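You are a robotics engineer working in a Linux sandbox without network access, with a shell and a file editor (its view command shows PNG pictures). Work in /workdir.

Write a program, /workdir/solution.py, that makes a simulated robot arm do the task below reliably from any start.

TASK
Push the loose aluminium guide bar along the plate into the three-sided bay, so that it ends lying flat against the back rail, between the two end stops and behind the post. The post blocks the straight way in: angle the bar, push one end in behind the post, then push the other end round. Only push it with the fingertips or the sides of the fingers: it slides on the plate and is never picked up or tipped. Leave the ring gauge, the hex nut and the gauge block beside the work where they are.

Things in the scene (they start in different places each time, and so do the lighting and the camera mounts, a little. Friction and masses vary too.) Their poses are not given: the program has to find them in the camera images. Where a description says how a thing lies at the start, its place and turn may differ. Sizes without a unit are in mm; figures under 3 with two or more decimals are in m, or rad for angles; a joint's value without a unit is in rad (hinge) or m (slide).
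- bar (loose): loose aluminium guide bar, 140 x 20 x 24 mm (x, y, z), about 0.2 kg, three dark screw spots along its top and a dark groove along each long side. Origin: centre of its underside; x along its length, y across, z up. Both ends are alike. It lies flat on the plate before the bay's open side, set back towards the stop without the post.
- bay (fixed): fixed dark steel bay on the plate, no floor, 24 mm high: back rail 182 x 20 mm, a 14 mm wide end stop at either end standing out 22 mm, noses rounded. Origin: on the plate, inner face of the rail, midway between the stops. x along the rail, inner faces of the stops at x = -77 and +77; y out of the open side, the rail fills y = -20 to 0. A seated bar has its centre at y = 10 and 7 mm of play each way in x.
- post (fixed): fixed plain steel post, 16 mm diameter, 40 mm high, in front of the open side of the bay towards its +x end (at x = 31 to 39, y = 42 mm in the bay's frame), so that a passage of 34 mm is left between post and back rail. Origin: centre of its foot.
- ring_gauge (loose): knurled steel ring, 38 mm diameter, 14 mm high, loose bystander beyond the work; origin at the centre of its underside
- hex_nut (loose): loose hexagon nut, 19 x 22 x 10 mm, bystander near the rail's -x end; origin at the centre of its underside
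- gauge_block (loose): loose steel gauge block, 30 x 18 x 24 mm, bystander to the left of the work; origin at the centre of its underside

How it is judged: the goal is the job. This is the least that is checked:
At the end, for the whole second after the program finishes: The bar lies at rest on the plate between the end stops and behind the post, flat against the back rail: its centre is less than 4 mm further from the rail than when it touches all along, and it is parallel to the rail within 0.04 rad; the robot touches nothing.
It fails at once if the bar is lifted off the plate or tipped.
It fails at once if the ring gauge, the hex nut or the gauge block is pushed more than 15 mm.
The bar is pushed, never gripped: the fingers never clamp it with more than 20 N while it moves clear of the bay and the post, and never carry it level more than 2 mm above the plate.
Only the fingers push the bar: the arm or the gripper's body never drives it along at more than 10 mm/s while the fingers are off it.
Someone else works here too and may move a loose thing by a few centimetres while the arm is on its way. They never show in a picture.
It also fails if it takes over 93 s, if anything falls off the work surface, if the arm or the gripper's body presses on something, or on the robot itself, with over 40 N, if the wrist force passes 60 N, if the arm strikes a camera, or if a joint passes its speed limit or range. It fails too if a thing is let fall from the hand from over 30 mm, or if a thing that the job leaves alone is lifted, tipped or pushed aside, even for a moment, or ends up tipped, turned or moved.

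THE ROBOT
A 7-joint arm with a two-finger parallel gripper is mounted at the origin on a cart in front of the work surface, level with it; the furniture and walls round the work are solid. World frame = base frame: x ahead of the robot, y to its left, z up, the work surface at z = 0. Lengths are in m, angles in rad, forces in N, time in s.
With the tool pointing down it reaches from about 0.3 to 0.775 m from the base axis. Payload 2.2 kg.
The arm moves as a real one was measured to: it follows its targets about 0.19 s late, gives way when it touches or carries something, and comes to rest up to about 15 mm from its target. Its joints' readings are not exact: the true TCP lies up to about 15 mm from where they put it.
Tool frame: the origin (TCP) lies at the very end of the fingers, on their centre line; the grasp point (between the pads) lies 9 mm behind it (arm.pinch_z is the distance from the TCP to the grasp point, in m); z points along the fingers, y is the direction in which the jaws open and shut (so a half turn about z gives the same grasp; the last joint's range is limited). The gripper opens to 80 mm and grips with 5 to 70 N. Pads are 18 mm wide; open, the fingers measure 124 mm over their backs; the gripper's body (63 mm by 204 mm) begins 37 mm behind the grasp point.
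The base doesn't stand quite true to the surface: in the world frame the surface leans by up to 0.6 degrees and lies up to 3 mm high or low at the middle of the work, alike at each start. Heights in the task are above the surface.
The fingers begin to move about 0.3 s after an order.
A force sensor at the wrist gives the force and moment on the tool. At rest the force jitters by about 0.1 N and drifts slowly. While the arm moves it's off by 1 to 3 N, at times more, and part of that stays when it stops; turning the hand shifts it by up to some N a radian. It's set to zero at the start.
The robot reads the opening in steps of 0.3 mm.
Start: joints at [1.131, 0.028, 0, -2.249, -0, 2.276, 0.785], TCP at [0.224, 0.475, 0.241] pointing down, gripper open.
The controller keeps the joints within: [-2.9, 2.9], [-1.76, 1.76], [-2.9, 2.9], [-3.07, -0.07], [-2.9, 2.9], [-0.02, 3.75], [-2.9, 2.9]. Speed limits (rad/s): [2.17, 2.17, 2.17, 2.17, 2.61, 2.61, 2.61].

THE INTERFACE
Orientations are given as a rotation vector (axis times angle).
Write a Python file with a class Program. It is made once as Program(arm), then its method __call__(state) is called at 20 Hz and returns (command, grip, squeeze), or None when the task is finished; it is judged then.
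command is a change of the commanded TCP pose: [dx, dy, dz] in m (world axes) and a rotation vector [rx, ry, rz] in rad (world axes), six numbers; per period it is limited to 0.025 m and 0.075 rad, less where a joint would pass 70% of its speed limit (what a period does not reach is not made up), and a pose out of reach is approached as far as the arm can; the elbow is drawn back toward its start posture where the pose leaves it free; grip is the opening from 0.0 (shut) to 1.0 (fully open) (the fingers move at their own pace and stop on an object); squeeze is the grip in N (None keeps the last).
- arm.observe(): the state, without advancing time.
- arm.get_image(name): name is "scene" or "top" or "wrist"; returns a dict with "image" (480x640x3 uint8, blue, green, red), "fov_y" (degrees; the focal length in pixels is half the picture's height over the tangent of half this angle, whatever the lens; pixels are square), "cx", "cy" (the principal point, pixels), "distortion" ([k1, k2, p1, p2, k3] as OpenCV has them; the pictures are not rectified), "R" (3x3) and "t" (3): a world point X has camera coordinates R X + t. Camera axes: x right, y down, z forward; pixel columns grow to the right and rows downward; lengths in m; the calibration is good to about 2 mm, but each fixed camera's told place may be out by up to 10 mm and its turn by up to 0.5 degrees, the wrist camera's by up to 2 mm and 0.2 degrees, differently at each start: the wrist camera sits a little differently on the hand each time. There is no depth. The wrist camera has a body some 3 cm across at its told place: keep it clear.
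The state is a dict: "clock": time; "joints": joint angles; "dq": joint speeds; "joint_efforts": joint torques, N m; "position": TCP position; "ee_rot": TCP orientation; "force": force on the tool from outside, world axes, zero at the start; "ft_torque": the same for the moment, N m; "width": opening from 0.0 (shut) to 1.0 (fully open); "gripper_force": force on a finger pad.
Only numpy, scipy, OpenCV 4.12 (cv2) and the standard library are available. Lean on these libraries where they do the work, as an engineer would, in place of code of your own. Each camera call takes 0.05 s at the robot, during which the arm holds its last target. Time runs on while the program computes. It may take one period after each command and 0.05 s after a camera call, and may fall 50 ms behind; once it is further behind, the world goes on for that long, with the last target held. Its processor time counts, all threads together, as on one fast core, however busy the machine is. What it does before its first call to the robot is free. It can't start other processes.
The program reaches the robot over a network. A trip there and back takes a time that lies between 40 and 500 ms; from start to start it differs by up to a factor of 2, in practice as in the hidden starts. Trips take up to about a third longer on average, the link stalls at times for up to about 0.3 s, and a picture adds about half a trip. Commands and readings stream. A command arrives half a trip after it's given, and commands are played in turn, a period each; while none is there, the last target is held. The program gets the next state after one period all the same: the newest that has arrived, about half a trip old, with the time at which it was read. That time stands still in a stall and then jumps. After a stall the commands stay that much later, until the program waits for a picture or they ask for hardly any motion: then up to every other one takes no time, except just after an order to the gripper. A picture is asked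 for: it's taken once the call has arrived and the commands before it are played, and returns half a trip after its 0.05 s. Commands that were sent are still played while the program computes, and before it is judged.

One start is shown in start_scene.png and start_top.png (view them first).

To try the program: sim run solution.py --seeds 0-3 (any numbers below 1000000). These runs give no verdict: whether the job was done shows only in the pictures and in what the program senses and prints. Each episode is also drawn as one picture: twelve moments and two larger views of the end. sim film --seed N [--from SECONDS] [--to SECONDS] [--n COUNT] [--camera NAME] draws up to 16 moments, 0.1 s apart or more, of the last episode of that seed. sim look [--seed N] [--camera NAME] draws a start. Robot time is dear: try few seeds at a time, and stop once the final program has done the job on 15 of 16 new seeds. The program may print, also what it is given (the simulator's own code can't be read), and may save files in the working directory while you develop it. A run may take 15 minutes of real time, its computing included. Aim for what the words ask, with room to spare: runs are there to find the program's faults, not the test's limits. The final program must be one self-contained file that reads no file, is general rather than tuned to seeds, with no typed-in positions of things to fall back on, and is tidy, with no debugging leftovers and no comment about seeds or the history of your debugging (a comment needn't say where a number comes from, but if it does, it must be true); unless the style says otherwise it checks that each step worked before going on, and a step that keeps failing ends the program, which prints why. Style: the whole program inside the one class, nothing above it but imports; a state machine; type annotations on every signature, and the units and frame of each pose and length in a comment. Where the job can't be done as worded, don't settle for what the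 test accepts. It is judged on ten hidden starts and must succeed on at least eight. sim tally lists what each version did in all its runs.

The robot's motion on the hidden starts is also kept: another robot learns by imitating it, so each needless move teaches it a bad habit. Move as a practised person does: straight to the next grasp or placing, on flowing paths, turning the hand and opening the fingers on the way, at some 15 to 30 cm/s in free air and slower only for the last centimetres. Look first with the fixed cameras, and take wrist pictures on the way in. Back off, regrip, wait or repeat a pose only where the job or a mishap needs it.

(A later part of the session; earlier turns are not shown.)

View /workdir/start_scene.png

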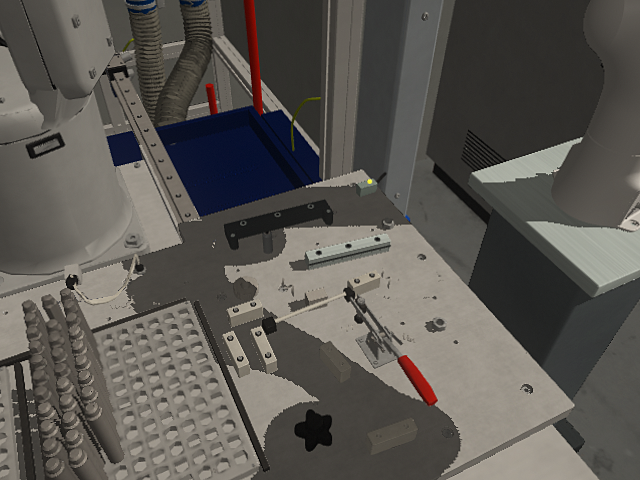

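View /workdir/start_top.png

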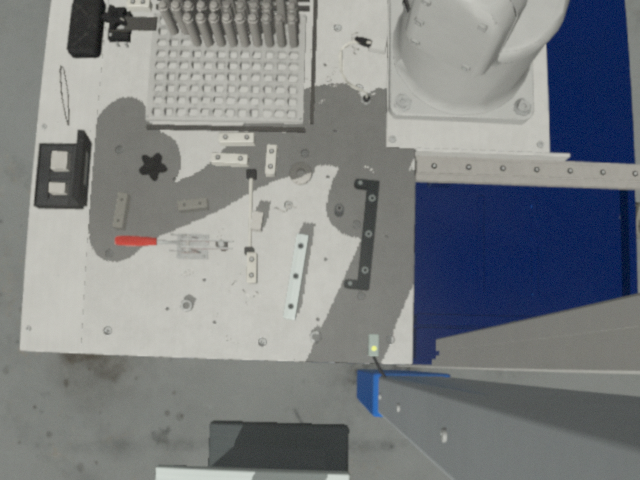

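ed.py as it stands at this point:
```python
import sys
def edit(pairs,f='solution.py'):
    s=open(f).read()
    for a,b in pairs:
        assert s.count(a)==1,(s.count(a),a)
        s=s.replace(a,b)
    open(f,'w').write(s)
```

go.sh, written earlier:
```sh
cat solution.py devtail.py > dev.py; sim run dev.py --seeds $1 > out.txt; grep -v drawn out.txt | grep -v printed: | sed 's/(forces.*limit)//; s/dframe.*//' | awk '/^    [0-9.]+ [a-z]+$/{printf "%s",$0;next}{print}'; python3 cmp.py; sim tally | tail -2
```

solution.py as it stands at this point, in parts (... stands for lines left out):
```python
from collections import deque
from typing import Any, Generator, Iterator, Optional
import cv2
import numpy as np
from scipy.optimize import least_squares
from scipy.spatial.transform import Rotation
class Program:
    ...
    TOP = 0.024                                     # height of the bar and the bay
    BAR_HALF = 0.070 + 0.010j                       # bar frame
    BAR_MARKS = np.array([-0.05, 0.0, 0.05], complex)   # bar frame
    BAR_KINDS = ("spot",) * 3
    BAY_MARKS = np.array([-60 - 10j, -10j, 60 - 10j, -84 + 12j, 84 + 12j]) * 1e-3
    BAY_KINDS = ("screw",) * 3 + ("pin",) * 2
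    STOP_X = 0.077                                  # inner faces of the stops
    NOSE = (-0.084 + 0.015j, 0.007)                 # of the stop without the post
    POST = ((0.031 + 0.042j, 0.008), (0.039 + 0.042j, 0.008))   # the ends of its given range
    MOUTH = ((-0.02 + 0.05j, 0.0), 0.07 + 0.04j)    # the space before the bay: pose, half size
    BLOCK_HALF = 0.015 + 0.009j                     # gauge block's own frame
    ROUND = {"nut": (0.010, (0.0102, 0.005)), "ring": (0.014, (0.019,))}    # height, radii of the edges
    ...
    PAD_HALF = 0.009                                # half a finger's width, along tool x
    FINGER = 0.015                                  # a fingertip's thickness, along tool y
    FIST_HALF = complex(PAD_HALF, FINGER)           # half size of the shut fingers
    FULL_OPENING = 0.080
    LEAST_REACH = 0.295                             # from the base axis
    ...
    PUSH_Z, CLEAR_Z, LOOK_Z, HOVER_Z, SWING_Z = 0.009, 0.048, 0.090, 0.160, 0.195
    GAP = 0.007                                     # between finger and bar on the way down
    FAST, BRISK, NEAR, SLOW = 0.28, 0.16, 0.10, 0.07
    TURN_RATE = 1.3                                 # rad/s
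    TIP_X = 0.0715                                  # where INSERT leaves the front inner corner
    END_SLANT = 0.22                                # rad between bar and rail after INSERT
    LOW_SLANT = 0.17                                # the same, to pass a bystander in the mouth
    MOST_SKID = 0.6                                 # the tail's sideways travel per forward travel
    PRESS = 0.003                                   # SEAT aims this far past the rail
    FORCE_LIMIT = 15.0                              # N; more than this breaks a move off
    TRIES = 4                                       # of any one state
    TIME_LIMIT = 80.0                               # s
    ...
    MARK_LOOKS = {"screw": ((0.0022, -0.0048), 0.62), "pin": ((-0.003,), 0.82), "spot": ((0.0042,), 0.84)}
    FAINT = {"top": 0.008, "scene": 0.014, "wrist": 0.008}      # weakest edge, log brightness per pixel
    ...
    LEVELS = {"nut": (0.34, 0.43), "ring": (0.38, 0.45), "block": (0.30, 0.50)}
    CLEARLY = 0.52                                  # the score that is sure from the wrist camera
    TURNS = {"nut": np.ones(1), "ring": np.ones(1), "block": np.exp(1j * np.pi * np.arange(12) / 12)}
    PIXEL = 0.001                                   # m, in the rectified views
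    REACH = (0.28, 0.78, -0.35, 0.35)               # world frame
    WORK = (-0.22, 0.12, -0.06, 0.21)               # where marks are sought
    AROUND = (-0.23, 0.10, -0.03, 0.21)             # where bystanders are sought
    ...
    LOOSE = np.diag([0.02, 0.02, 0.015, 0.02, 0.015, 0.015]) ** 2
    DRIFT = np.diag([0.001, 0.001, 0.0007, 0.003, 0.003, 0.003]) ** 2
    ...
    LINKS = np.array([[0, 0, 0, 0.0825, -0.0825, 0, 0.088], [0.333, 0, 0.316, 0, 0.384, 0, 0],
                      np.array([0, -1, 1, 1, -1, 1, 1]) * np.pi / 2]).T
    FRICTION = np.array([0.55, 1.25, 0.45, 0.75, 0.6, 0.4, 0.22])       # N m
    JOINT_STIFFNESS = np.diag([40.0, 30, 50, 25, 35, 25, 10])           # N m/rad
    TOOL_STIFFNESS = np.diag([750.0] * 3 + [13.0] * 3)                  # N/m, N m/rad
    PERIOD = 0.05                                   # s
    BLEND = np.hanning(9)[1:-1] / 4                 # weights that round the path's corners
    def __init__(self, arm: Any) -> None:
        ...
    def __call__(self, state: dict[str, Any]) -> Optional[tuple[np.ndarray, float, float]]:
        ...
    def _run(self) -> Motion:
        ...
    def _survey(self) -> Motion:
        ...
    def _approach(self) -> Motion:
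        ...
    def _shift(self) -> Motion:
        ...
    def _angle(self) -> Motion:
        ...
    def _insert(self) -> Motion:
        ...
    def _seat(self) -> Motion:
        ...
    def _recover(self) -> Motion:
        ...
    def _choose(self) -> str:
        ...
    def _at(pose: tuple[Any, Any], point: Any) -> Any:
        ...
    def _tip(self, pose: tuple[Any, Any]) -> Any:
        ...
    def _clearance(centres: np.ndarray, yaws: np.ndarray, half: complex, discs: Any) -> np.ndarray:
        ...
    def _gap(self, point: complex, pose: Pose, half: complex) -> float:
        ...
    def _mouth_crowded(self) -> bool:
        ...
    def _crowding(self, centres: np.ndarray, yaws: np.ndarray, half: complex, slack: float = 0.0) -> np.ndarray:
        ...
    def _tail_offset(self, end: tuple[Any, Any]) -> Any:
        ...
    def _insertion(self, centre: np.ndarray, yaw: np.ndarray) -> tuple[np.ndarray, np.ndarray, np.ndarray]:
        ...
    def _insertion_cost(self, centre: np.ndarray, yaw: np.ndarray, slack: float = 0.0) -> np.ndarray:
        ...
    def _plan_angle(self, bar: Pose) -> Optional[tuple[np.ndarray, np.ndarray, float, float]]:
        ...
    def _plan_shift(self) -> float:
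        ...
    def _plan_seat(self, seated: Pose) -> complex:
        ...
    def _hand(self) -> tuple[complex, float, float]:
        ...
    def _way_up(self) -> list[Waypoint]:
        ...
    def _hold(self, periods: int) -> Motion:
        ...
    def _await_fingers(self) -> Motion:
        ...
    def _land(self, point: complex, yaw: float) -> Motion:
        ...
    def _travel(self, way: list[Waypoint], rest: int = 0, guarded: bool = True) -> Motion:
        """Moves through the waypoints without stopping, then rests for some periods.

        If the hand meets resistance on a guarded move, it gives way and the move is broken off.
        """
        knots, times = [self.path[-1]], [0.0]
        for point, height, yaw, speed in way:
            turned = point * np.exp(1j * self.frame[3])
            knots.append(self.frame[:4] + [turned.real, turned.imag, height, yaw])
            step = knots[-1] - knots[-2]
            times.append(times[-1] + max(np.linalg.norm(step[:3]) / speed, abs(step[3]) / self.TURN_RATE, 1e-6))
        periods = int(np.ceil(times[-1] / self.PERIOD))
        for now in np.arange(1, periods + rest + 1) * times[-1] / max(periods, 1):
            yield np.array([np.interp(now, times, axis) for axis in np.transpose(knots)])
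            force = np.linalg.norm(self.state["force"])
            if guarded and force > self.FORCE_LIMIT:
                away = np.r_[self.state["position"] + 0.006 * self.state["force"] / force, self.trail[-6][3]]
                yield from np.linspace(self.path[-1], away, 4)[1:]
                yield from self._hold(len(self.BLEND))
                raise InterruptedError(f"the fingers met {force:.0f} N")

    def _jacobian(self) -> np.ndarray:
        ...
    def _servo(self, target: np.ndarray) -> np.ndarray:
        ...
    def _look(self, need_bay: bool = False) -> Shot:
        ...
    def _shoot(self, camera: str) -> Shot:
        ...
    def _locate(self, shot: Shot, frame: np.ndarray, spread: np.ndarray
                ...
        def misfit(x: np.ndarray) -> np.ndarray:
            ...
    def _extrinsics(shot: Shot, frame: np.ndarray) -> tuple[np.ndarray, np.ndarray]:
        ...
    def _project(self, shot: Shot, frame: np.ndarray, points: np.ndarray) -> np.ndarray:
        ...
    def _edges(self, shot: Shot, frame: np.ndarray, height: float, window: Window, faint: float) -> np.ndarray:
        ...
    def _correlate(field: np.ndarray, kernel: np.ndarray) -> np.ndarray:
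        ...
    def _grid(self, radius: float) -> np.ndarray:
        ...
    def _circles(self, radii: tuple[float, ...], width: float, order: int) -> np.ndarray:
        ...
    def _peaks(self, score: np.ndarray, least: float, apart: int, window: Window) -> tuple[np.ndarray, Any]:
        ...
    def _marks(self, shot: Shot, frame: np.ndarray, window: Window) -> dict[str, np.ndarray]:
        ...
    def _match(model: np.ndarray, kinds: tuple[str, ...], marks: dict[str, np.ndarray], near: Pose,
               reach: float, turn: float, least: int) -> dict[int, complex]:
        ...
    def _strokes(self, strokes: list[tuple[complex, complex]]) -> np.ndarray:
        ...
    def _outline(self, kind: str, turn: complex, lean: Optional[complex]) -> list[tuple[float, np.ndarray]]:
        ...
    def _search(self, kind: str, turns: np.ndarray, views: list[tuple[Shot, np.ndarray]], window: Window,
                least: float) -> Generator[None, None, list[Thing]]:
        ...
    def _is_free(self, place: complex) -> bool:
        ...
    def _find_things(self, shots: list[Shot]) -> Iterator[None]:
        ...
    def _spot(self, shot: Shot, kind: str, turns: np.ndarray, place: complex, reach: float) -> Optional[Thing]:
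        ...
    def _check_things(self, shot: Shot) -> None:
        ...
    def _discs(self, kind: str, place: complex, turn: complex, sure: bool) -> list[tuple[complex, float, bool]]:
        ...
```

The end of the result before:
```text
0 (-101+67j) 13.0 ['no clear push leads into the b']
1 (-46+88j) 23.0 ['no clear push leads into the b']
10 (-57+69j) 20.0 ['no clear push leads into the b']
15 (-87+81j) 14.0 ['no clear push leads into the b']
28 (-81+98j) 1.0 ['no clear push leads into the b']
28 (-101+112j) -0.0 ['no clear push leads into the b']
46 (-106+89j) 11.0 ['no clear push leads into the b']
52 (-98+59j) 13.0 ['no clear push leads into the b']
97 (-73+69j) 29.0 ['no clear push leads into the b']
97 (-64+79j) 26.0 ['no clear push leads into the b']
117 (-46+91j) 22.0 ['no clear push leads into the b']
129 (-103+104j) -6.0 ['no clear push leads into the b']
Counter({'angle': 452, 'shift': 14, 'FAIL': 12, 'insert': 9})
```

```bash
cd /workdir; bash go.sh 31,212; for d in "0.01-0.02j" "0.03+0.02j"; do cat solution.py devtail.py > inj.py; cat >> inj.py <<E

_Q=Program
class Program(_Q):
    n=0
    def _look(s,*a,**k):
        r=super()._look(*a,**k); s.n+=1
        if s.n==2: s.bar=(s.bar[0]+($d),s.bar[1]); print('    injected')
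        return r
E
sim run inj.py --seeds 211 | sed 's/(forces.*limit)//; s/dframe.*//'; done; sim tally | tail -4
```

```text
seed 31: ran (20.77 s, 0.05 s of it while the program computed)
  peaks : {'wrist_N': 4.42, 'joint_speed': 0.48}
    0.0 approach        exp (-93.1,118.0,3.1) saw (-93.0,118.4,3.1) 
    2.7 shift    5.7 approach        exp (-142.9,115.7,3.1) saw (-137.2,114.4,3.1) 
    7.5 angle        exp (-137.2,114.4,3.1) saw (-136.8,115.3,3.2) 
    10.1 insert        exp (-145.0,76.2,-27.0) saw (-140.5,75.2,-25.4) 
        exp (4.2,21.7,-9.7) saw (3.4,24.7,-11.2) 
    15.2 seat        exp (-0.9,10.0,0.0) saw (6.9,10.1,0.0) 
    Bar seated: 0.1 mm from the rail, 0.000 rad from parallel.
    log 19362483
seed 212: ran (14.88 s)
  peaks : {'wrist_N': 2.96, 'joint_speed': 0.45}
    0.0 approach        exp (-74.6,101.5,10.9) saw (-74.8,102.1,11.1) 
    2.9 angle        exp (-74.8,102.1,11.1) saw (-75.0,101.4,11.2) 
    5.7 insert        exp (-80.9,53.9,-25.5) saw (-77.9,54.4,-24.5) 
        exp (5.4,25.0,-12.6) saw (2.5,24.2,-12.3) 
    9.6 seat        exp (-2.3,10.0,0.0) saw (5.1,10.0,-0.0) 
    Bar seated: 0.0 mm from the rail, 0.001 rad from parallel.
    log 19351324
2 run
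version 6, dev.py: 2 runs, on seeds 31,212; peak wrist force 4 N, highest fall 0 mm, largest shift of a thing to be left alone 0 mm
The program as it stands hasn't run.
seed 211: ran (21.3 s)
  peaks : {'wrist_N': 16.27, 'joint_speed': 0.46}
  printed:
    0.0 approach
        exp (-77.6,98.4,6.1) saw (-77.4,98.8,6.1) 
    2.7 angle
        exp (-77.4,98.8,6.1) saw (-77.6,98.4,6.2) 
        injected
    5.3 insert
    In the step 'insert' the wrist camera did not show the bar; looking again.
    7.0 recover
    7.0 approach
        exp (-60.9,86.5,6.9) saw (-60.6,87.4,6.9) 
    9.5 angle
        exp (-60.6,87.4,6.9) saw (-60.6,87.4,6.9) 
    12.3 insert
        exp (-64.3,43.9,-16.5) saw (-57.1,43.5,-15.5) 
        exp (5.4,25.0,-12.6) saw (3.0,28.8,-14.0) 
    16.1 seat
        exp (-2.5,10.0,0.0) saw (5.8,10.2,-0.2) 
    Bar seated: 0.2 mm from the rail, 0.003 rad from parallel.
    log 19451836
seed 211 drawn, picture: /workdir/pics/film_34_211.png
1 run
seed 211: ran (5.84 s)
  peaks : {'wrist_N': 2.1, 'joint_speed': 0.41}
  printed:
    0.0 approach
        exp (-77.6,98.4,6.1) saw (-77.4,98.8,6.1) 
    2.7 angle
        exp (-77.4,98.8,6.1) saw (-77.6,98.4,6.2) 
        injected
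    Stopped, the job is not done: no clear push leads into the bay from where the bar lies.
    log 19487375
seed 211 drawn, picture: /workdir/pics/film_35_211.png
1 run
version 6, dev.py: 2 runs, on seeds 31,212; peak wrist force 4 N, highest fall 0 mm, largest shift of a thing to be left alone 0 mm
version 7, inj.py: 1 runs, on seeds 211; peak wrist force 16 N, highest fall 0 mm, largest shift of a thing to be left alone 0 mm
version 8, inj.py: 1 runs, on seeds 211; peak wrist force 2 N, highest fall 0 mm, largest shift of a thing to be left alone 0 mm
The program as it stands hasn't run.
```

```bash
cd /workdir; python3 - <<'E'
import pickle,numpy as np
from solution import Program
log,pics,ev,th=pickle.load(open('data/r19487375.pkl','rb'));p=Program(None);p.things=th;p.frame=log[-1][2];p.bar=(-.0476+.1184j,np.radians(6.2))
print([(np.round(c*1e3).item(),round(r*1e3),bool(s)) for c,r,s in th])
print(p._clearance(np.array([p.bar[0]]),np.array([p.bar[1]]),p.BAR_HALF,[t for t in th if t[2]]))
p.things=[t for t in th if not t[2]];print(p._plan_angle(p.bar))
E
```

```text
[((88+69j), 11, True), ((58+163j), 11, True), ((85+71j), 20, False), ((32+141j), 20, False), ((71+27j), 10, False), ((74+37j), 10, False), ((76+47j), 10, False), ((22+71j), 10, False), ((20+81j), 10, False), ((17+90j), 10, False), ((61+129j), 10, False), ((71+129j), 10, False), ((81+129j), 10, False), ((21+139j), 10, False), ((31+139j), 10, False), ((41+139j), 10, False), ((21+139j), 10, True), ((31+139j), 10, True), ((41+139j), 10, True), ((-113+140j), 10, False), ((-103+140j), 10, False), ((-93+140j), 10, False), ((50+147j), 10, False), ((53+156j), 10, False), ((56+166j), 10, False), ((-120+159j), 10, False), ((-110+159j), 10, False), ((-100+159j), 10, False), ((23+166j), 10, False), ((33+166j), 10, False), ((43+166j), 10, False), ((58+161j), 10, False), ((58+171j), 10, False), ((58+181j), 10, False), ((61+174j), 10, False), ((61+184j), 10, False), ((61+194j), 10, False), ((80+181j), 10, False), ((80+191j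), 10, False), ((80+201j), 10, False)]
-0.007577619114896894
(array([-0.0476    +0.1184j    , -0.0488935 +0.10761406j,
       -0.05083653+0.09691597j, -0.05342467+0.08633506j,
       -0.05665233+0.07590047j, -0.06051275+0.06564109j,
       -0.06499799+0.05558553j, -0.07009899+0.04576207j]), array([ 0.10821041,  0.04787189, -0.01246664, -0.07280516, -0.13314369,
       -0.19348221, -0.25382074, -0.31415927]), 0.012, 0.04)
```

```bash
cd /workdir; python3 - <<'E'
from ed import edit
edit([
("if guarded and force > self.FORCE_LIMIT:",'if guarded and (force > self.FORCE_LIMIT or self.state["force"][2] > self.UPWARD_LIMIT):'),
('''    TRIES = 4 ''','''    UPWARD_LIMIT = 8.0                              # N; the same, for fingers that land on something
    TRIES = 4 '''),
])
E
sed -n 1,125p solution.py; awk 'length>120{print FILENAME": "FNR}' solution.py; wc -l solution.py; grep -n "^    def " solution.py | wc -l; python3 -m pyflakes solution.py 2>&1 | head
```

```bash
cd /workdir; sed -n '/--- planning/,/def _jacobian/p' solution.py
```

```text
from collections import deque
from typing import Any, Generator, Iterator, Optional

import cv2
import numpy as np
from scipy.optimize import least_squares
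from scipy.spatial.transform import Rotation


class Program:
    """Pushes the guide bar into the bay with three pushes.

    ANGLE: both open fingers on the bar's outer side aim its front end at the passage.
    INSERT: the shut fingers on its tail slide the front end along the rail, behind the post.
    SEAT: the back of a finger swings the tail round against the rail.
    Every push is planned from a picture and checked with the next one.

    Units are m, rad, s and N. Points of the plate are complex numbers x + iy, in the bay
    frame unless a comment says otherwise; heights are above the plate. The bar frame has x
    towards the bar's front end (the one that goes behind the post) and y away from the rail.
    A "frame" is the bay's pose in the world as one camera is told it: x, y, z, yaw, and the
    tilts about world x and y. The wrist camera's frame takes up the arm's reading errors.
    """

    Pose = tuple[complex, float]                    # centre (m), yaw (rad); bay frame
    Waypoint = tuple[complex, float, float, float]  # TCP point, height (m), yaw (rad), m/s; bay frame
    Window = tuple[float, float, float, float]      # least x, most x, least y, most y (m)
    Thing = tuple[str, complex, complex, float]     # kind, centre (m, bay frame), unit direction, score
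    Shot = dict[str, Any]                           # a picture with its calibration
    Motion = Generator[np.ndarray, None, Any]       # yields TCP x, y, z (m), yaw (rad); world frame

    # The parts: half sizes, marks and discs (centre, radius), m.
    TOP = 0.024                                     # height of the bar and the bay
    BAR_HALF = 0.070 + 0.010j                       # bar frame
    BAR_MARKS = np.array([-0.05, 0.0, 0.05], complex)   # bar frame
    BAR_KINDS = ("spot",) * 3
    BAY_MARKS = np.array([-60 - 10j, -10j, 60 - 10j, -84 + 12j, 84 + 12j]) * 1e-3
    BAY_KINDS = ("screw",) * 3 + ("pin",) * 2
    STOP_X = 0.077                                  # inner faces of the stops
    NOSE = (-0.084 + 0.015j, 0.007)                 # of the stop without the post
    POST = ((0.031 + 0.042j, 0.008), (0.039 + 0.042j, 0.008))   # the ends of its given range
    MOUTH = ((-0.02 + 0.05j, 0.0), 0.07 + 0.04j)    # the space before the bay: pose, half size
    BLOCK_HALF = 0.015 + 0.009j                     # gauge block's own frame
    ROUND = {"nut": (0.010, (0.0102, 0.005)), "ring": (0.014, (0.019,))}    # height, radii of the edges

    # The hand, m in the tool frame.
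    PAD_HALF = 0.009                                # half a finger's width, along tool x
    FINGER = 0.015                                  # a fingertip's thickness, along tool y
    FIST_HALF = complex(PAD_HALF, FINGER)           # half size of the shut fingers
    FULL_OPENING = 0.080
    LEAST_REACH = 0.295                             # from the base axis

    # The pushes: heights and gaps in m, speeds in m/s.
    PUSH_Z, CLEAR_Z, LOOK_Z, HOVER_Z, SWING_Z = 0.009, 0.048, 0.090, 0.160, 0.195
    GAP = 0.007                                     # between finger and bar on the way down
    FAST, BRISK, NEAR, SLOW = 0.28, 0.16, 0.10, 0.07
    TURN_RATE = 1.3                                 # rad/s
    TIP_X = 0.0715                                  # where INSERT leaves the front inner corner
    END_SLANT = 0.22                                # rad between bar and rail after INSERT
    LOW_SLANT = 0.17                                # the same, to pass a bystander in the mouth
    MOST_SKID = 0.6                                 # the tail's sideways travel per forward travel
    PRESS = 0.003                                   # SEAT aims this far past the rail
    FORCE_LIMIT = 15.0                              # N; more than this breaks a move off
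    UPWARD_LIMIT = 8.0                              # N; the same, for fingers that land on something
    TRIES = 4                                       # of any one state
    TIME_LIMIT = 80.0                               # s

    # The pictures. Marks: radii (m) of their edges, negative if bright inside, and least score.
    MARK_LOOKS = {"screw": ((0.0022, -0.0048), 0.62), "pin": ((-0.003,), 0.82), "spot": ((0.0042,), 0.84)}
    FAINT = {"top": 0.008, "scene": 0.014, "wrist": 0.008}      # weakest edge, log brightness per pixel
    # Scores from the fixed cameras at which a bystander is possible, and at which it is sure.
    LEVELS = {"nut": (0.34, 0.43), "ring": (0.38, 0.45), "block": (0.30, 0.50)}
    CLEARLY = 0.52                                  # the score that is sure from the wrist camera
    TURNS = {"nut": np.ones(1), "ring": np.ones(1), "block": np.exp(1j * np.pi * np.arange(12) / 12)}
    PIXEL = 0.001                                   # m, in the rectified views
    REACH = (0.28, 0.78, -0.35, 0.35)               # world frame
    WORK = (-0.22, 0.12, -0.06, 0.21)               # where marks are sought
    AROUND = (-0.23, 0.10, -0.03, 0.21)             # where bystanders are sought
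    # Covariance of a frame (m, rad) before a camera has seen the bay, and its growth between pictures.
    LOOSE = np.diag([0.02, 0.02, 0.015, 0.02, 0.015, 0.015]) ** 2
    DRIFT = np.diag([0.001, 0.001, 0.0007, 0.003, 0.003, 0.003]) ** 2

    # The arm: modified Denavit-Hartenberg rows (a m, d m, alpha rad) and a model of how it yields.
    LINKS = np.array([[0, 0, 0, 0.0825, -0.0825, 0, 0.088], [0.333, 0, 0.316, 0, 0.384, 0, 0],
                      np.array([0, -1, 1, 1, -1, 1, 1]) * np.pi / 2]).T
    FRICTION = np.array([0.55, 1.25, 0.45, 0.75, 0.6, 0.4, 0.22])       # N m
    JOINT_STIFFNESS = np.diag([40.0, 30, 50, 25, 35, 25, 10])           # N m/rad
    TOOL_STIFFNESS = np.diag([750.0] * 3 + [13.0] * 3)                  # N/m, N m/rad
    PERIOD = 0.05                                   # s
    BLEND = np.hanning(9)[1:-1] / 4                 # weights that round the path's corners

    def __init__(self, arm: Any) -> None:
        self.arm = arm
        self.state: dict[str, Any] = {}
        self.routine = self._run()
        self.chore: Iterator[None] = iter(())       # computing spread over the periods of a move
        self.grip = 1.0
        self.frame = np.zeros(6)                    # of the wrist camera
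        self.spread = self.LOOSE                    # covariance of that frame
        self.bar: Program.Pose = (0j, 0.0)
        self.sightings: list[Program.Thing] = []    # of bystanders, by the fixed cameras
        self.things: list[tuple[complex, float, bool]] = []     # bystanders: disc (m), sure or not
        self.path: deque[np.ndarray] = deque(maxlen=len(self.BLEND))    # latest targets, world
        self.trail: deque[np.ndarray] = deque(maxlen=14)        # where the hand should have been, world
        self.sent: Optional[tuple[np.ndarray, Rotation]] = None  # commanded TCP pose, world
        self.sense = np.zeros(7)                    # direction in which each joint last turned
        self.bias = np.zeros(3)                     # m, world; learnt correction of the target
        self.clock = -1.0                           # s; of the last state used for it

    def __call__(self, state: dict[str, Any]) -> Optional[tuple[np.ndarray, float, float]]:
        self.state = state
        target = next(self.routine, None)
        if target is None:
            return None
        next(self.chore, None)
        return self._servo(target), self.grip, 10.0

    # ------------------------------------------------------------------ state machine

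    def _run(self) -> Motion:
        """Runs the states, each of which returns the name of the next.

        A mishap (InterruptedError) leads to "recover"; a RuntimeError ends the program.
        """
        states = {"survey": self._survey, "approach": self._approach, "shift": self._shift,
solution.py: 427
785 solution.py
51
```

```text
    # ------------------------------------------------------------------ planning

    @staticmethod
    def _at(pose: tuple[Any, Any], point: Any) -> Any:
        """Carries a point (m) from the frame of a pose into the bay frame; takes arrays too."""
        return pose[0] + np.exp(1j * pose[1]) * point

    def _tip(self, pose: tuple[Any, Any]) -> Any:
        """The bar's front corner on the side of the rail (m, bay frame)."""
        return self._at(pose, np.conj(self.BAR_HALF))

    @staticmethod
    def _clearance(centres: np.ndarray, yaws: np.ndarray, half: complex, discs: Any) -> np.ndarray:
        """Least gap (m) between discs and a box that passes through the poses on the last axis."""
        gap = np.ones(centres.shape[:-1])
        unturn = np.exp(-1j * yaws)
        for centre, radius, *_ in discs:
            local = (centre - centres) * unturn
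            dx, dy = np.abs(local.real) - half.real, np.abs(local.imag) - half.imag
            signed = np.hypot(np.maximum(dx, 0), np.maximum(dy, 0)) + np.minimum(np.maximum(dx, dy), 0)
            gap = np.minimum(gap, signed.min(axis=-1) - radius)
        return gap

    def _gap(self, point: complex, pose: Pose, half: complex) -> float:
        """Distance (m) from a point to a box."""
        return float(self._clearance(np.array([pose[0]]), np.array([pose[1]]), half, [(point, 0.0)]))

    def _mouth_crowded(self) -> bool:
        """Whether a bystander lies in front of the bay's open side."""
        return any(sure and self._gap(centre, *self.MOUTH) < 0 for centre, _, sure in self.things)

    def _crowding(self, centres: np.ndarray, yaws: np.ndarray, half: complex, slack: float = 0.0) -> np.ndarray:
        """Cost of a box's passing close to bystanders; infinite if it would touch a sure one."""
        near = [t for t in self.things if np.abs(centres - t[0]).min() < abs(half) + t[1] + 0.018]
        sure = self._clearance(centres, yaws, half, [t for t in near if t[2]])
        maybe = self._clearance(centres, yaws, half, [t for t in near if not t[2]])
        cost = (np.maximum(0.018 - sure, 0) / 0.006) ** 2 + np.clip(0.008 - maybe, 0, 0.012) / 0.006
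        return np.where(sure < 0.002 - slack, np.inf, cost)

    def _tail_offset(self, end: tuple[Any, Any]) -> Any:
        """Sideways place (m, bar frame) of the fingers on the tail that keeps them off the nose."""
        nose = ((self.NOSE[0] - end[0]) * np.exp(-1j * end[1])).imag + self.NOSE[1]
        return np.clip(nose + self.FINGER + 0.006, 0.001, 0.011)

    def _insertion(self, centre: np.ndarray, yaw: np.ndarray) -> tuple[np.ndarray, np.ndarray, np.ndarray]:
        """The bar's poses during INSERT, on a new last axis, and how much its tail skids.

        The bar goes straight until its front corner meets the rail, then flattens out as the
        corner slides along it.
        """
        length = 2 * self.BAR_HALF.real
        tip = self._tip((centre, yaw))[..., None]
        slant = np.maximum(-yaw, 0.01)[..., None]
        end_slant = self.LOW_SLANT if self._mouth_crowded() else self.END_SLANT
        meet = np.minimum(tip.real + np.maximum(tip.imag, 0) / np.tan(slant), self.TIP_X - 0.001)
        slide = self.TIP_X - meet
        trailing = np.sin((slant + end_slant) / 2)
        flatten = np.clip(slant - end_slant, 0, slide / length * (self.MOST_SKID + trailing))
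        end = np.minimum(self.TIP_X, self.STOP_X - 2 * self.BAR_HALF.imag * np.sin(slant - flatten))
        x = tip.real + (end - tip.real) * np.linspace(0, 1, 16)
        done = np.clip((x - meet) / slide, 0, 1)
        slants = slant - flatten * done * (1.25 - 0.25 * done)
        tips = x + 1j * np.maximum(tip.imag - (x - tip.real) * np.tan(slant), 0)
        skid = (flatten * length / slide - trailing)[..., 0]
        return tips - np.exp(-1j * slants) * np.conj(self.BAR_HALF), -slants, skid

    def _insertion_cost(self, centre: np.ndarray, yaw: np.ndarray, slack: float = 0.0) -> np.ndarray:
        """Cost of INSERT from these poses; infinite if it lacks room by more than slack (m)."""
        centres, yaws, skid = self._insertion(centre, yaw)
        post = self._clearance(centres, yaws, self.BAR_HALF, self.POST)
        nose = self._clearance(centres, yaws, self.BAR_HALF, [self.NOSE])
        hand_half = self.FIST_HALF + self.GAP / 2
        offset = self._tail_offset((centres[..., -1:], yaws[..., -1:]))
        hand = self._at((centres, yaws), -self.BAR_HALF.real - hand_half.real + 1j * offset)
        in_reach = np.abs(self._at((complex(*self.frame[:2]), self.frame[3]), hand[..., 0])) > self.LEAST_REACH
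        cost = (self._crowding(centres, yaws, self.BAR_HALF, slack) + self._crowding(hand, yaws, hand_half, slack)
                + np.maximum(0.004 - post, 0) / 0.001 + np.maximum(0.010 - nose, 0) / 0.002
                + (np.maximum(skid - 0.1, 0) / 0.25) ** 2)
        arrives = (self._tip((centres, yaws))[..., -1].imag < 0.008) & (yaw < -0.1) & (yaw > -0.9)
        return np.where(in_reach & arrives & (np.minimum(post, nose) > 0.001 - 1.5 * slack), cost, np.inf)

    def _plan_angle(self, bar: Pose) -> Optional[tuple[np.ndarray, np.ndarray, float, float]]:
        """The best ANGLE push, or None: the bar's centres (m) and yaws (rad) along it, the
        hand's place along the bar (m, bar frame) and the opening (m).

        Both ends of the bar move away from the fingers, so that it stays against both.
        """
        length = 2 * self.BAR_HALF.real
        yaw, carry, drag = (a.ravel() for a in np.meshgrid(
            -np.radians(np.arange(12, 48, 1.5)), np.arange(0.003, 0.080, 0.006), (-0.2, 0.0, 0.2)))
        turn = yaw - bar[1]
        inward = carry + length * np.abs(turn) / 2
        share = np.linspace(0, 1, 8)
        yaws = bar[1] + turn[:, None] * share
        centres = bar[0] + ((drag - 1j) * inward)[:, None] * share * np.exp(0.5j * (bar[1] + yaws))
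        fixed = np.minimum(self._clearance(centres, yaws, self.BAR_HALF, [*self.POST, self.NOSE]),
                           self._tip((centres[:, -1], yaw)).imag)
        cost = np.maximum(0.012 - fixed, 0) / 0.003 + inward / 0.04 + 2 * np.abs(drag)
        cost[fixed < 0.004] = np.inf
        ok = np.isfinite(cost)
        if ok.any():
            cost[ok] += (self._crowding(centres[ok], yaws[ok], self.BAR_HALF)
                         + self._insertion_cost(centres[ok, -1], yaw[ok]))
        best = np.argsort(cost)[:12]
        centres, yaws, cost = centres[best], yaws[best], cost[best]
        finger_half = complex(self.FINGER / 2, self.PAD_HALF + self.GAP / 2)
        grips = [(along, opening) for opening in (0.080, 0.060, 0.040) for along in (0.0, 0.012, -0.012)]
        costs = []
        for along, opening in grips:
            places = (along + 1j * (self.BAR_HALF.imag + finger_half.imag)
                      + np.array([-0.5, 0.5]) * (opening + self.FINGER))
            fingers = np.hstack([self._at((centres, yaws), place) for place in places])
            room = self._clearance(fingers, np.tile(yaws, 2), finger_half, self.POST)
            costs.append(cost + self._crowding(fingers, np.tile(yaws, 2), finger_half)
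                         + np.where(room < 0.006, np.inf, 0) + 25 * (self.FULL_OPENING - opening + abs(along)))
        grip, push = np.unravel_index(np.argmin(costs), np.shape(costs))
        return (centres[push], yaws[push], *grips[grip]) if np.isfinite(costs[grip][push]) else None

    def _plan_shift(self) -> float:
        """How far (m) to push the bar back to make room for ANGLE; zero if that is no help."""
        for distance in (0.020, 0.035, 0.050, 0.065, 0.080):
            centres = self._at(self.bar, np.linspace(0, -distance, 4))
            yaws = np.full(4, self.bar[1])
            hand = self._at((centres, yaws), self.BAR_HALF.real + self.PAD_HALF + self.GAP)
            if (self._clearance(hand, yaws, self.FIST_HALF, self.POST) < 0.004
                    or np.isinf(self._crowding(hand, yaws, self.FIST_HALF) + self._crowding(centres, yaws, self.BAR_HALF))):
                break
            if self._plan_angle((self._at(self.bar, 0.010 - distance), self.bar[1])) is not None:
                return distance
        return 0.0

    def _plan_seat(self, seated: Pose) -> complex:
        """Where the TCP goes beside the bar (m, bar frame) to swing it to its seated pose."""
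        contacts = np.array([-0.025, -0.012, -0.040, 0.0]) + 1j * (self.BAR_HALF.imag + self.FINGER)
        hand = np.linspace(self._at(self.bar, contacts + 1j * self.GAP), self._at(seated, contacts), 4, axis=1)
        yaws = np.linspace(self.bar[1], 0.0, 4)
        cost = self._crowding(hand, yaws, self.FIST_HALF) + 0.2 * np.arange(len(contacts))
        cost[self._clearance(hand, yaws, self.FIST_HALF, self.POST) < 0.003] = np.inf
        if np.isinf(cost.min()):
            raise RuntimeError("a bystander leaves the fingers no room to seat the bar")
        return contacts[cost.argmin()]

    # ------------------------------------------------------------------ motion

    def _hand(self) -> tuple[complex, float, float]:
        """The latest target of the TCP in the bay frame: point, height (m) and yaw (rad)."""
        x, y, z, yaw = self.path[-1] - self.frame[:4]
        return complex(x, y) * np.exp(-1j * self.frame[3]), z, yaw

    def _way_up(self) -> list[Waypoint]:
        """The way up above the parts. Fingers at the bar draw back level first: rubbing up a
        bar that is held by the bay would lift it."""
        point, height, yaw = self._hand()
        if height > self.CLEAR_Z - 0.008:
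            return []
        way = []
        if height < self.PUSH_Z + 0.005:
            local = (point - self.bar[0]) * np.exp(-1j * self.bar[1])
            away = np.sign(local.real) if abs(local.real) > self.BAR_HALF.real else 1j * np.sign(local.imag)
            point += self._at((0j, self.bar[1]), away * (self.GAP + self.PRESS))
            way.append((point, height, yaw, self.SLOW / 2))
        return [*way, (point, self.CLEAR_Z, yaw, self.BRISK)]

    def _hold(self, periods: int) -> Motion:
        for _ in range(periods):
            yield self.path[-1]

    def _await_fingers(self) -> Motion:
        """Waits, if need be, until the fingers are nearly at the opening asked for."""
        for _ in range(40):
            if abs(self.state["width"] - self.grip) < 0.15:
                return
            yield self.path[-1]
        raise RuntimeError("the fingers do not follow their order")

    def _land(self, point: complex, yaw: float) -> Motion:
        """Brings the fingers down at a point (m) and yaw (rad), from straight above."""
        here, height, _ = self._hand()
        if abs(point - here) > 0.006 or height > self.LOOK_Z - 0.02:
            yield from self._travel([(point, min(height, self.CLEAR_Z), yaw, self.BRISK)])
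        yield from self._await_fingers()
        yield from self._travel([(point, self.PUSH_Z, yaw, self.NEAR)])

    def _travel(self, way: list[Waypoint], rest: int = 0, guarded: bool = True) -> Motion:
        """Moves through the waypoints without stopping, then rests for some periods.

        If the hand meets resistance on a guarded move, it gives way and the move is broken off.
        """
        knots, times = [self.path[-1]], [0.0]
        for point, height, yaw, speed in way:
            turned = point * np.exp(1j * self.frame[3])
            knots.append(self.frame[:4] + [turned.real, turned.imag, height, yaw])
            step = knots[-1] - knots[-2]
            times.append(times[-1] + max(np.linalg.norm(step[:3]) / speed, abs(step[3]) / self.TURN_RATE, 1e-6))
        periods = int(np.ceil(times[-1] / self.PERIOD))
        for now in np.arange(1, periods + rest + 1) * times[-1] / max(periods, 1):
            yield np.array([np.interp(now, times, axis) for axis in np.transpose(knots)])
            force = np.linalg.norm(self.state["force"])
            if guarded and (force > self.FORCE_LIMIT or self.state["force"][2] > self.UPWARD_LIMIT):
                away = np.r_[self.state["position"] + 0.006 * self.state["force"] / force, self.trail[-6][3]]
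                yield from np.linspace(self.path[-1], away, 4)[1:]
                yield from self._hold(len(self.BLEND))
                raise InterruptedError(f"the fingers met {force:.0f} N")

    def _jacobian(self) -> np.ndarray:
```

```bash
cd /workdir; python3 - <<'E'
from ed import edit
edit([
('''            if (self._clearance(hand, yaws, self.FIST_HALF, self.POST) < 0.004
                    or np.isinf(self._crowding(hand, yaws, self.FIST_HALF) + self._crowding(centres, yaws, self.BAR_HALF))):
''','''            crowding = self._crowding(hand, yaws, self.FIST_HALF) + self._crowding(centres, yaws, self.BAR_HALF)
            if np.isinf(crowding) or self._clearance(hand, yaws, self.FIST_HALF, self.POST) < 0.004:
'''),
('''    def _hold(self, periods: int) -> Motion:
''','''    def _hold(self, periods: int) -> Motion:
        """Keeps the latest target for some periods."""
'''),
('''    Every push is planned''','''    Where ANGLE lacks room, SHIFT first pushes the bar back along its length.
    Every push is planned'''),
('''"""Cost of a box's passing close to bystanders; infinite if it would touch a sure one."""''',
'''"""Cost of a box's passing close to bystanders through these poses (m, rad); infinite if
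        it would touch a sure one, less some slack (m)."""'''),
('''"""The bar's poses during INSERT, on a new last axis, and how much its tail skids.''','''"""The bar's centres (m) and yaws (rad) during INSERT, on a new last axis, and its tail's skid.'''),
("# the space before the bay: pose, half size","# the space before the bay: pose, half size"),
])
E
sim run solution.py --seeds 300-307 | sed 's/(forces.*limit)//' | grep -v printed:; sim tally | tail -2
```

```text
seed 300: ran (14.47 s)
  peaks : {'wrist_N': 3.81, 'joint_speed': 0.46}
    Bar seated: 0.3 mm from the rail, 0.002 rad from parallel.
seed 301: ran (14.71 s)
  peaks : {'wrist_N': 3.8, 'joint_speed': 0.48}
    Bar seated: 0.2 mm from the rail, 0.002 rad from parallel.
seed 302: ran (14.97 s, 0.05 s of it while the program computed)
  peaks : {'wrist_N': 3.58, 'joint_speed': 0.47}
    Bar seated: 0.1 mm from the rail, 0.001 rad from parallel.
seed 303: ran (14.31 s)
  peaks : {'wrist_N': 3.96, 'joint_speed': 0.46}
    Bar seated: 0.2 mm from the rail, 0.003 rad from parallel.
seed 304: ran (14.68 s)
  peaks : {'wrist_N': 3.56, 'joint_speed': 0.47}
    Bar seated: 0.3 mm from the rail, 0.003 rad from parallel.
seed 305: ran (14.64 s)
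  peaks : {'wrist_N': 3.9, 'joint_speed': 0.46}
    Bar seated: 0.4 mm from the rail, 0.006 rad from parallel.
seed 306: ran (14.47 s)
  peaks : {'wrist_N': 4.56, 'joint_speed': 0.48}
    Bar seated: 0.2 mm from the rail, 0.003 rad from parallel.
seed 307: ran (14.02 s)
  peaks : {'wrist_N': 5.03, 'joint_speed': 0.49}
    Bar seated: 0.1 mm from the rail, 0.000 rad from parallel.
seed 300 drawn, picture: /workdir/pics/film_43_300.png
seed 301 drawn, picture: /workdir/pics/film_43_301.png
seed 302 drawn, picture: /workdir/pics/film_43_302.png
seed 303 drawn, picture: /workdir/pics/film_43_303.png
seed 304 drawn, picture: /workdir/pics/film_43_304.png
seed 305 drawn, picture: /workdir/pics/film_43_305.png
seed 306 drawn, picture: /workdir/pics/film_43_306.png
seed 307 drawn, picture: /workdir/pics/film_43_307.png
8 run
version 8, inj.py: 1 runs, on seeds 211; peak wrist force 2 N, highest fall 0 mm, largest shift of a thing to be left alone 0 mm
version 9, solution.py as it stands: 8 runs, on seeds 300-307; peak wrist force 5 N, highest fall 0 mm, largest shift of a thing to be left alone 0 mm
```

```bash
cd /workdir; sim run solution.py --seeds 308-315 | sed 's/(forces.*limit)//' | grep -v -e printed: -e drawn; sim tally | tail -1; python3 -c "
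import cv2,glob,numpy as np
T=[]
for s in range(300,316):
    im=cv2.imread(sorted(glob.glob(f'pics/film_*_{s}.png'))[-1]);t=cv2.resize(im[675:,:600],(480,360),interpolation=cv2.INTER_AREA);cv2.putText(t,str(s),(5,40),0,.9,(0,0,255),2);T.append(t)
cv2.imwrite('a.png',np.vstack([np.hstack(T[j:j+4]) for j in range(0,16,4)]))"; sim film --seed 307 --from 3.5 --to 13 --n 16 --camera scene
```

View /workdir/a.png

```text
seed 308: ran (14.6 s)
  peaks : {'wrist_N': 3.03, 'joint_speed': 0.46}
    Bar seated: 0.3 mm from the rail, 0.002 rad from parallel.
seed 309: ran (14.84 s)
  peaks : {'wrist_N': 3.56, 'joint_speed': 0.48}
    Bar seated: 0.3 mm from the rail, 0.006 rad from parallel.
seed 310: ran (14.91 s)
  peaks : {'wrist_N': 3.66, 'joint_speed': 0.46}
    Bar seated: 0.3 mm from the rail, 0.003 rad from parallel.
seed 311: ran (14.84 s)
  peaks : {'wrist_N': 3.99, 'joint_speed': 0.47}
    Bar seated: 0.3 mm from the rail, 0.003 rad from parallel.
seed 312: ran (15.15 s)
  peaks : {'wrist_N': 4.22, 'joint_speed': 0.49}
    Bar seated: 0.4 mm from the rail, 0.001 rad from parallel.
seed 313: ran (14.21 s)
  peaks : {'wrist_N': 3.48, 'joint_speed': 0.45}
    Bar seated: 0.4 mm from the rail, 0.004 rad from parallel.
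seed 314: ran (14.7 s)
  peaks : {'wrist_N': 3.33, 'joint_speed': 0.49}
    Bar seated: 0.3 mm from the rail, 0.004 rad from parallel.
seed 315: ran (14.25 s)
  peaks : {'wrist_N': 4.39, 'joint_speed': 0.47}
    Bar seated: 0.2 mm from the rail, 0.004 rad from parallel.
8 run
version 9, solution.py as it stands: 16 runs, on seeds 300-315; peak wrist force 5 N, highest fall 0 mm, largest shift of a thing to be left alone 0 mm
picture: /workdir/pics/part_0_307.png
```

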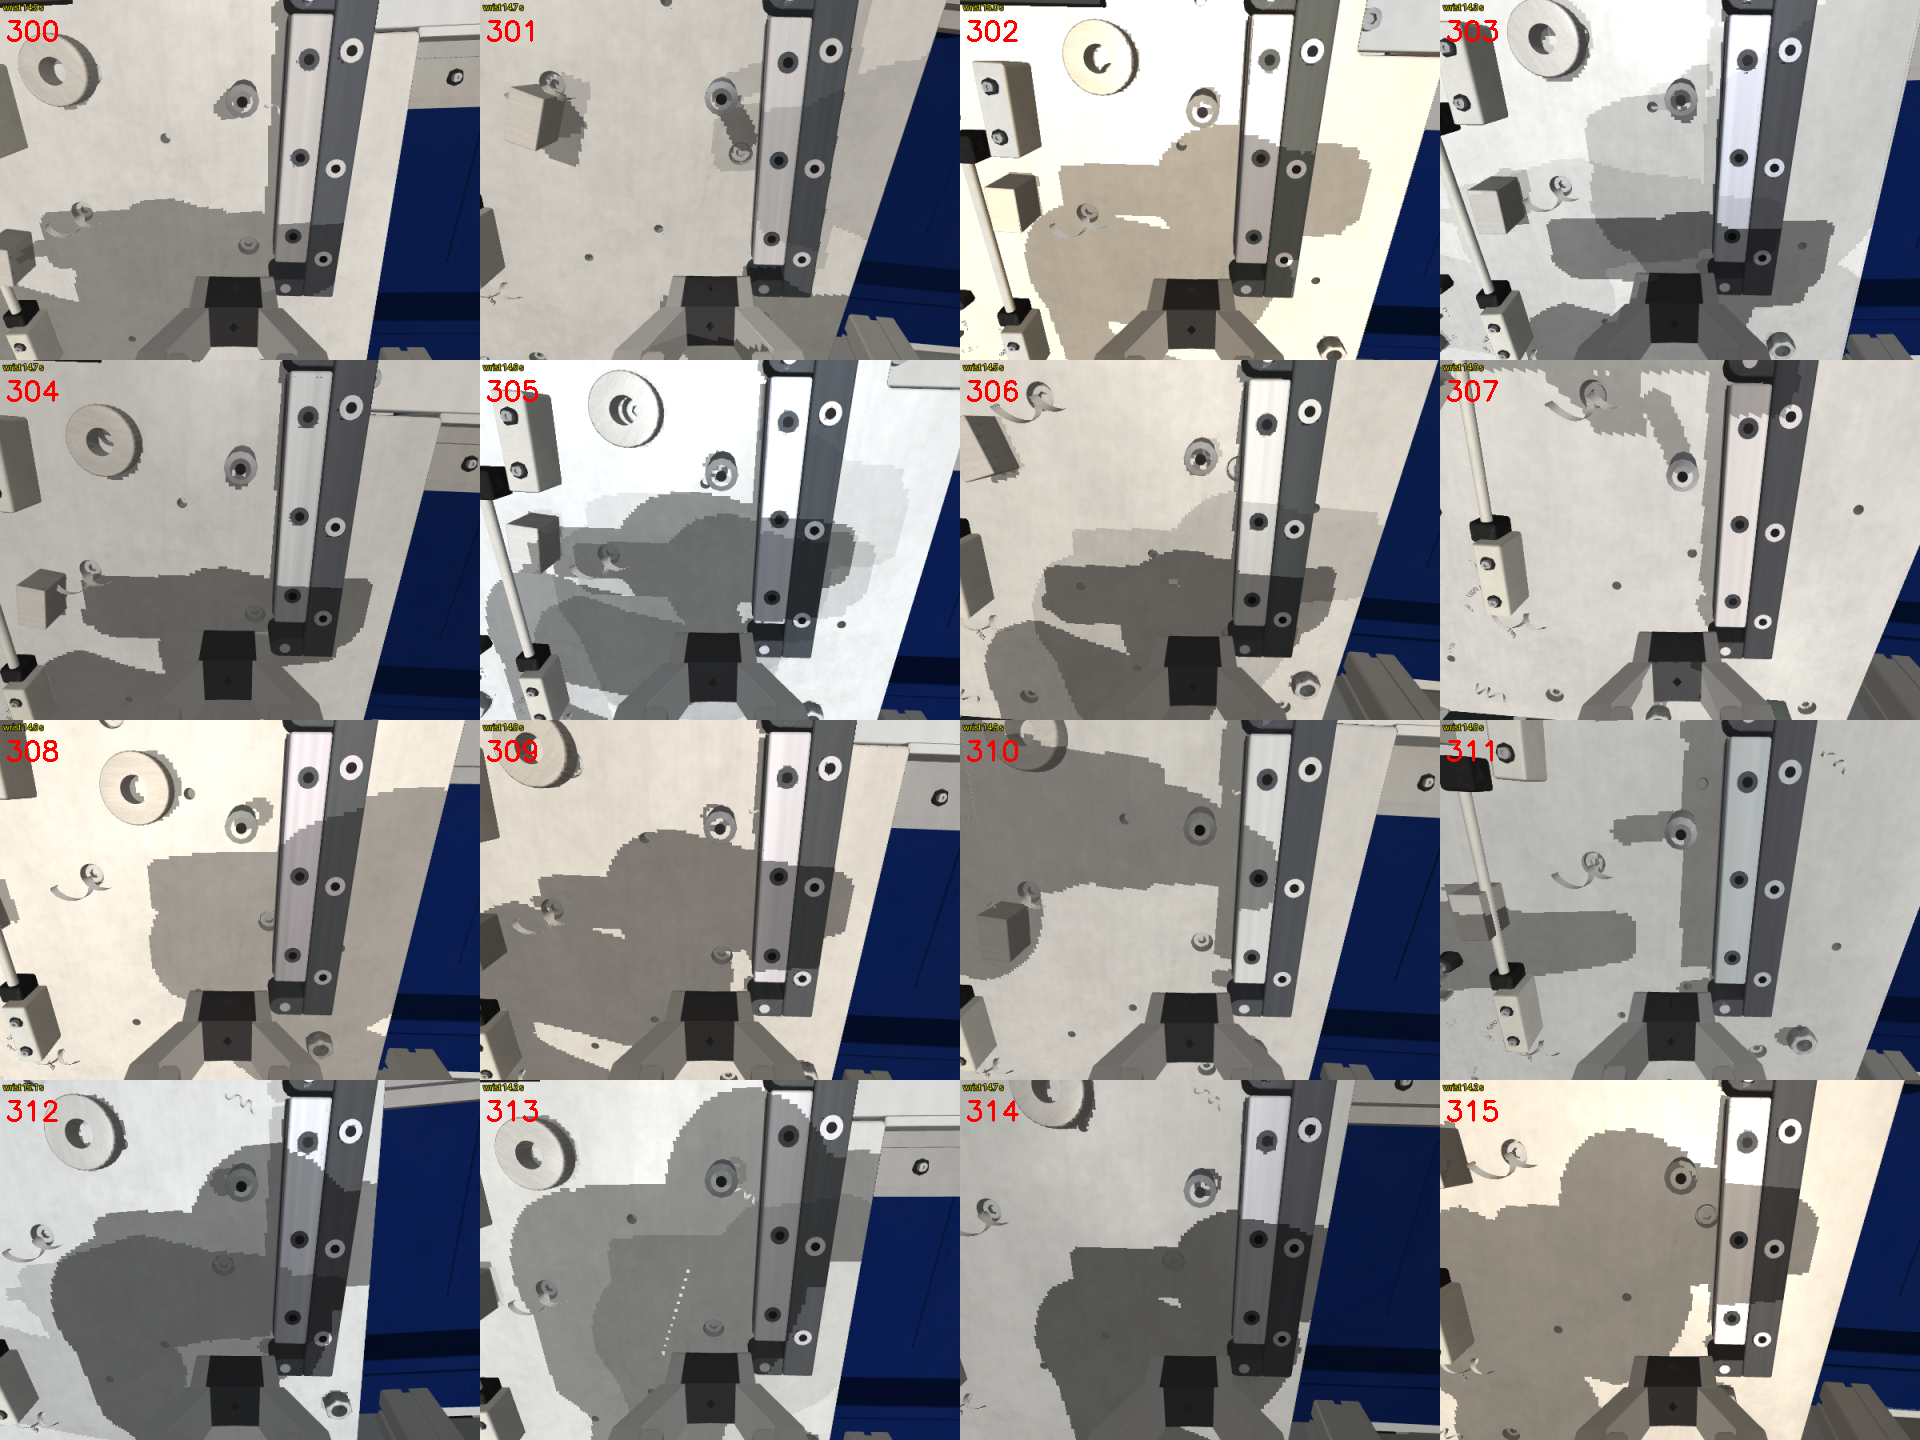

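View /workdir/pics/part_0_307.png

```bash
cd /workdir; mkdir -p dev && mv dev.py inj.py devtail.py probe*.py t[0-9].py v[0-9].py fit*.py vis.py util.py det0.py kin.py tr.py tri.py an.py show.py cmp.py ed.py go.sh out.txt a.png b.png c.png data looks dev/; rm -rf __pycache__; ls; grep -n -i -E "seed|debug|pickle|open\(" solution.py; sim tally
```

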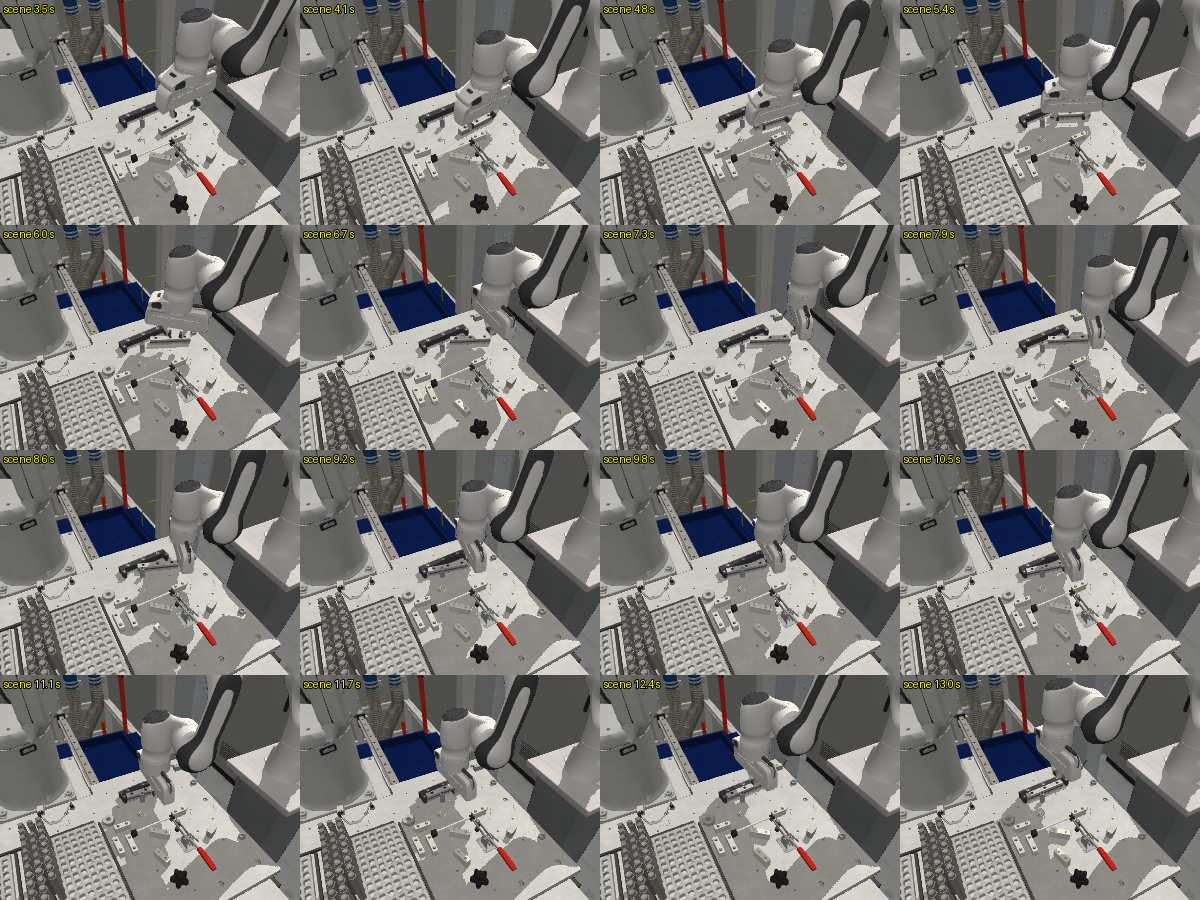

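```text
dev
pics
solution.py
start_scene.png
start_top.png
version 1, probe.py: 8 runs, on seeds 0-7; peak wrist force 0 N, highest fall 0 mm, largest shift of a thing to be left alone 0 mm
version 2, probe2.py: 1 runs, on seeds 7; peak wrist force 2 N, highest fall 0 mm, largest shift of a thing to be left alone 0 mm
version 3, dev.py: 2 runs, on seeds 1,7; peak wrist force 4 N, highest fall 0 mm, largest shift of a thing to be left alone 0 mm
version 4, dev.py: 12 runs, on seeds 1,31,40,129,200-207; peak wrist force 10 N, highest fall 3 mm, largest shift of a thing to be left alone 52 mm
version 5, dev.py: 8 runs, on seeds 31,201,205,208-212; peak wrist force 32 N, highest fall 3 mm, largest shift of a thing to be left alone 3 mm
version 6, dev.py: 2 runs, on seeds 31,212; peak wrist force 4 N, highest fall 0 mm, largest shift of a thing to be left alone 0 mm
version 7, inj.py: 1 runs, on seeds 211; peak wrist force 16 N, highest fall 0 mm, largest shift of a thing to be left alone 0 mm
version 8, inj.py: 1 runs, on seeds 211; peak wrist force 2 N, highest fall 0 mm, largest shift of a thing to be left alone 0 mm
version 9, solution.py as it stands: 16 runs, on seeds 300-315; peak wrist force 5 N, highest fall 0 mm, largest shift of a thing to be left alone 0 mm
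```

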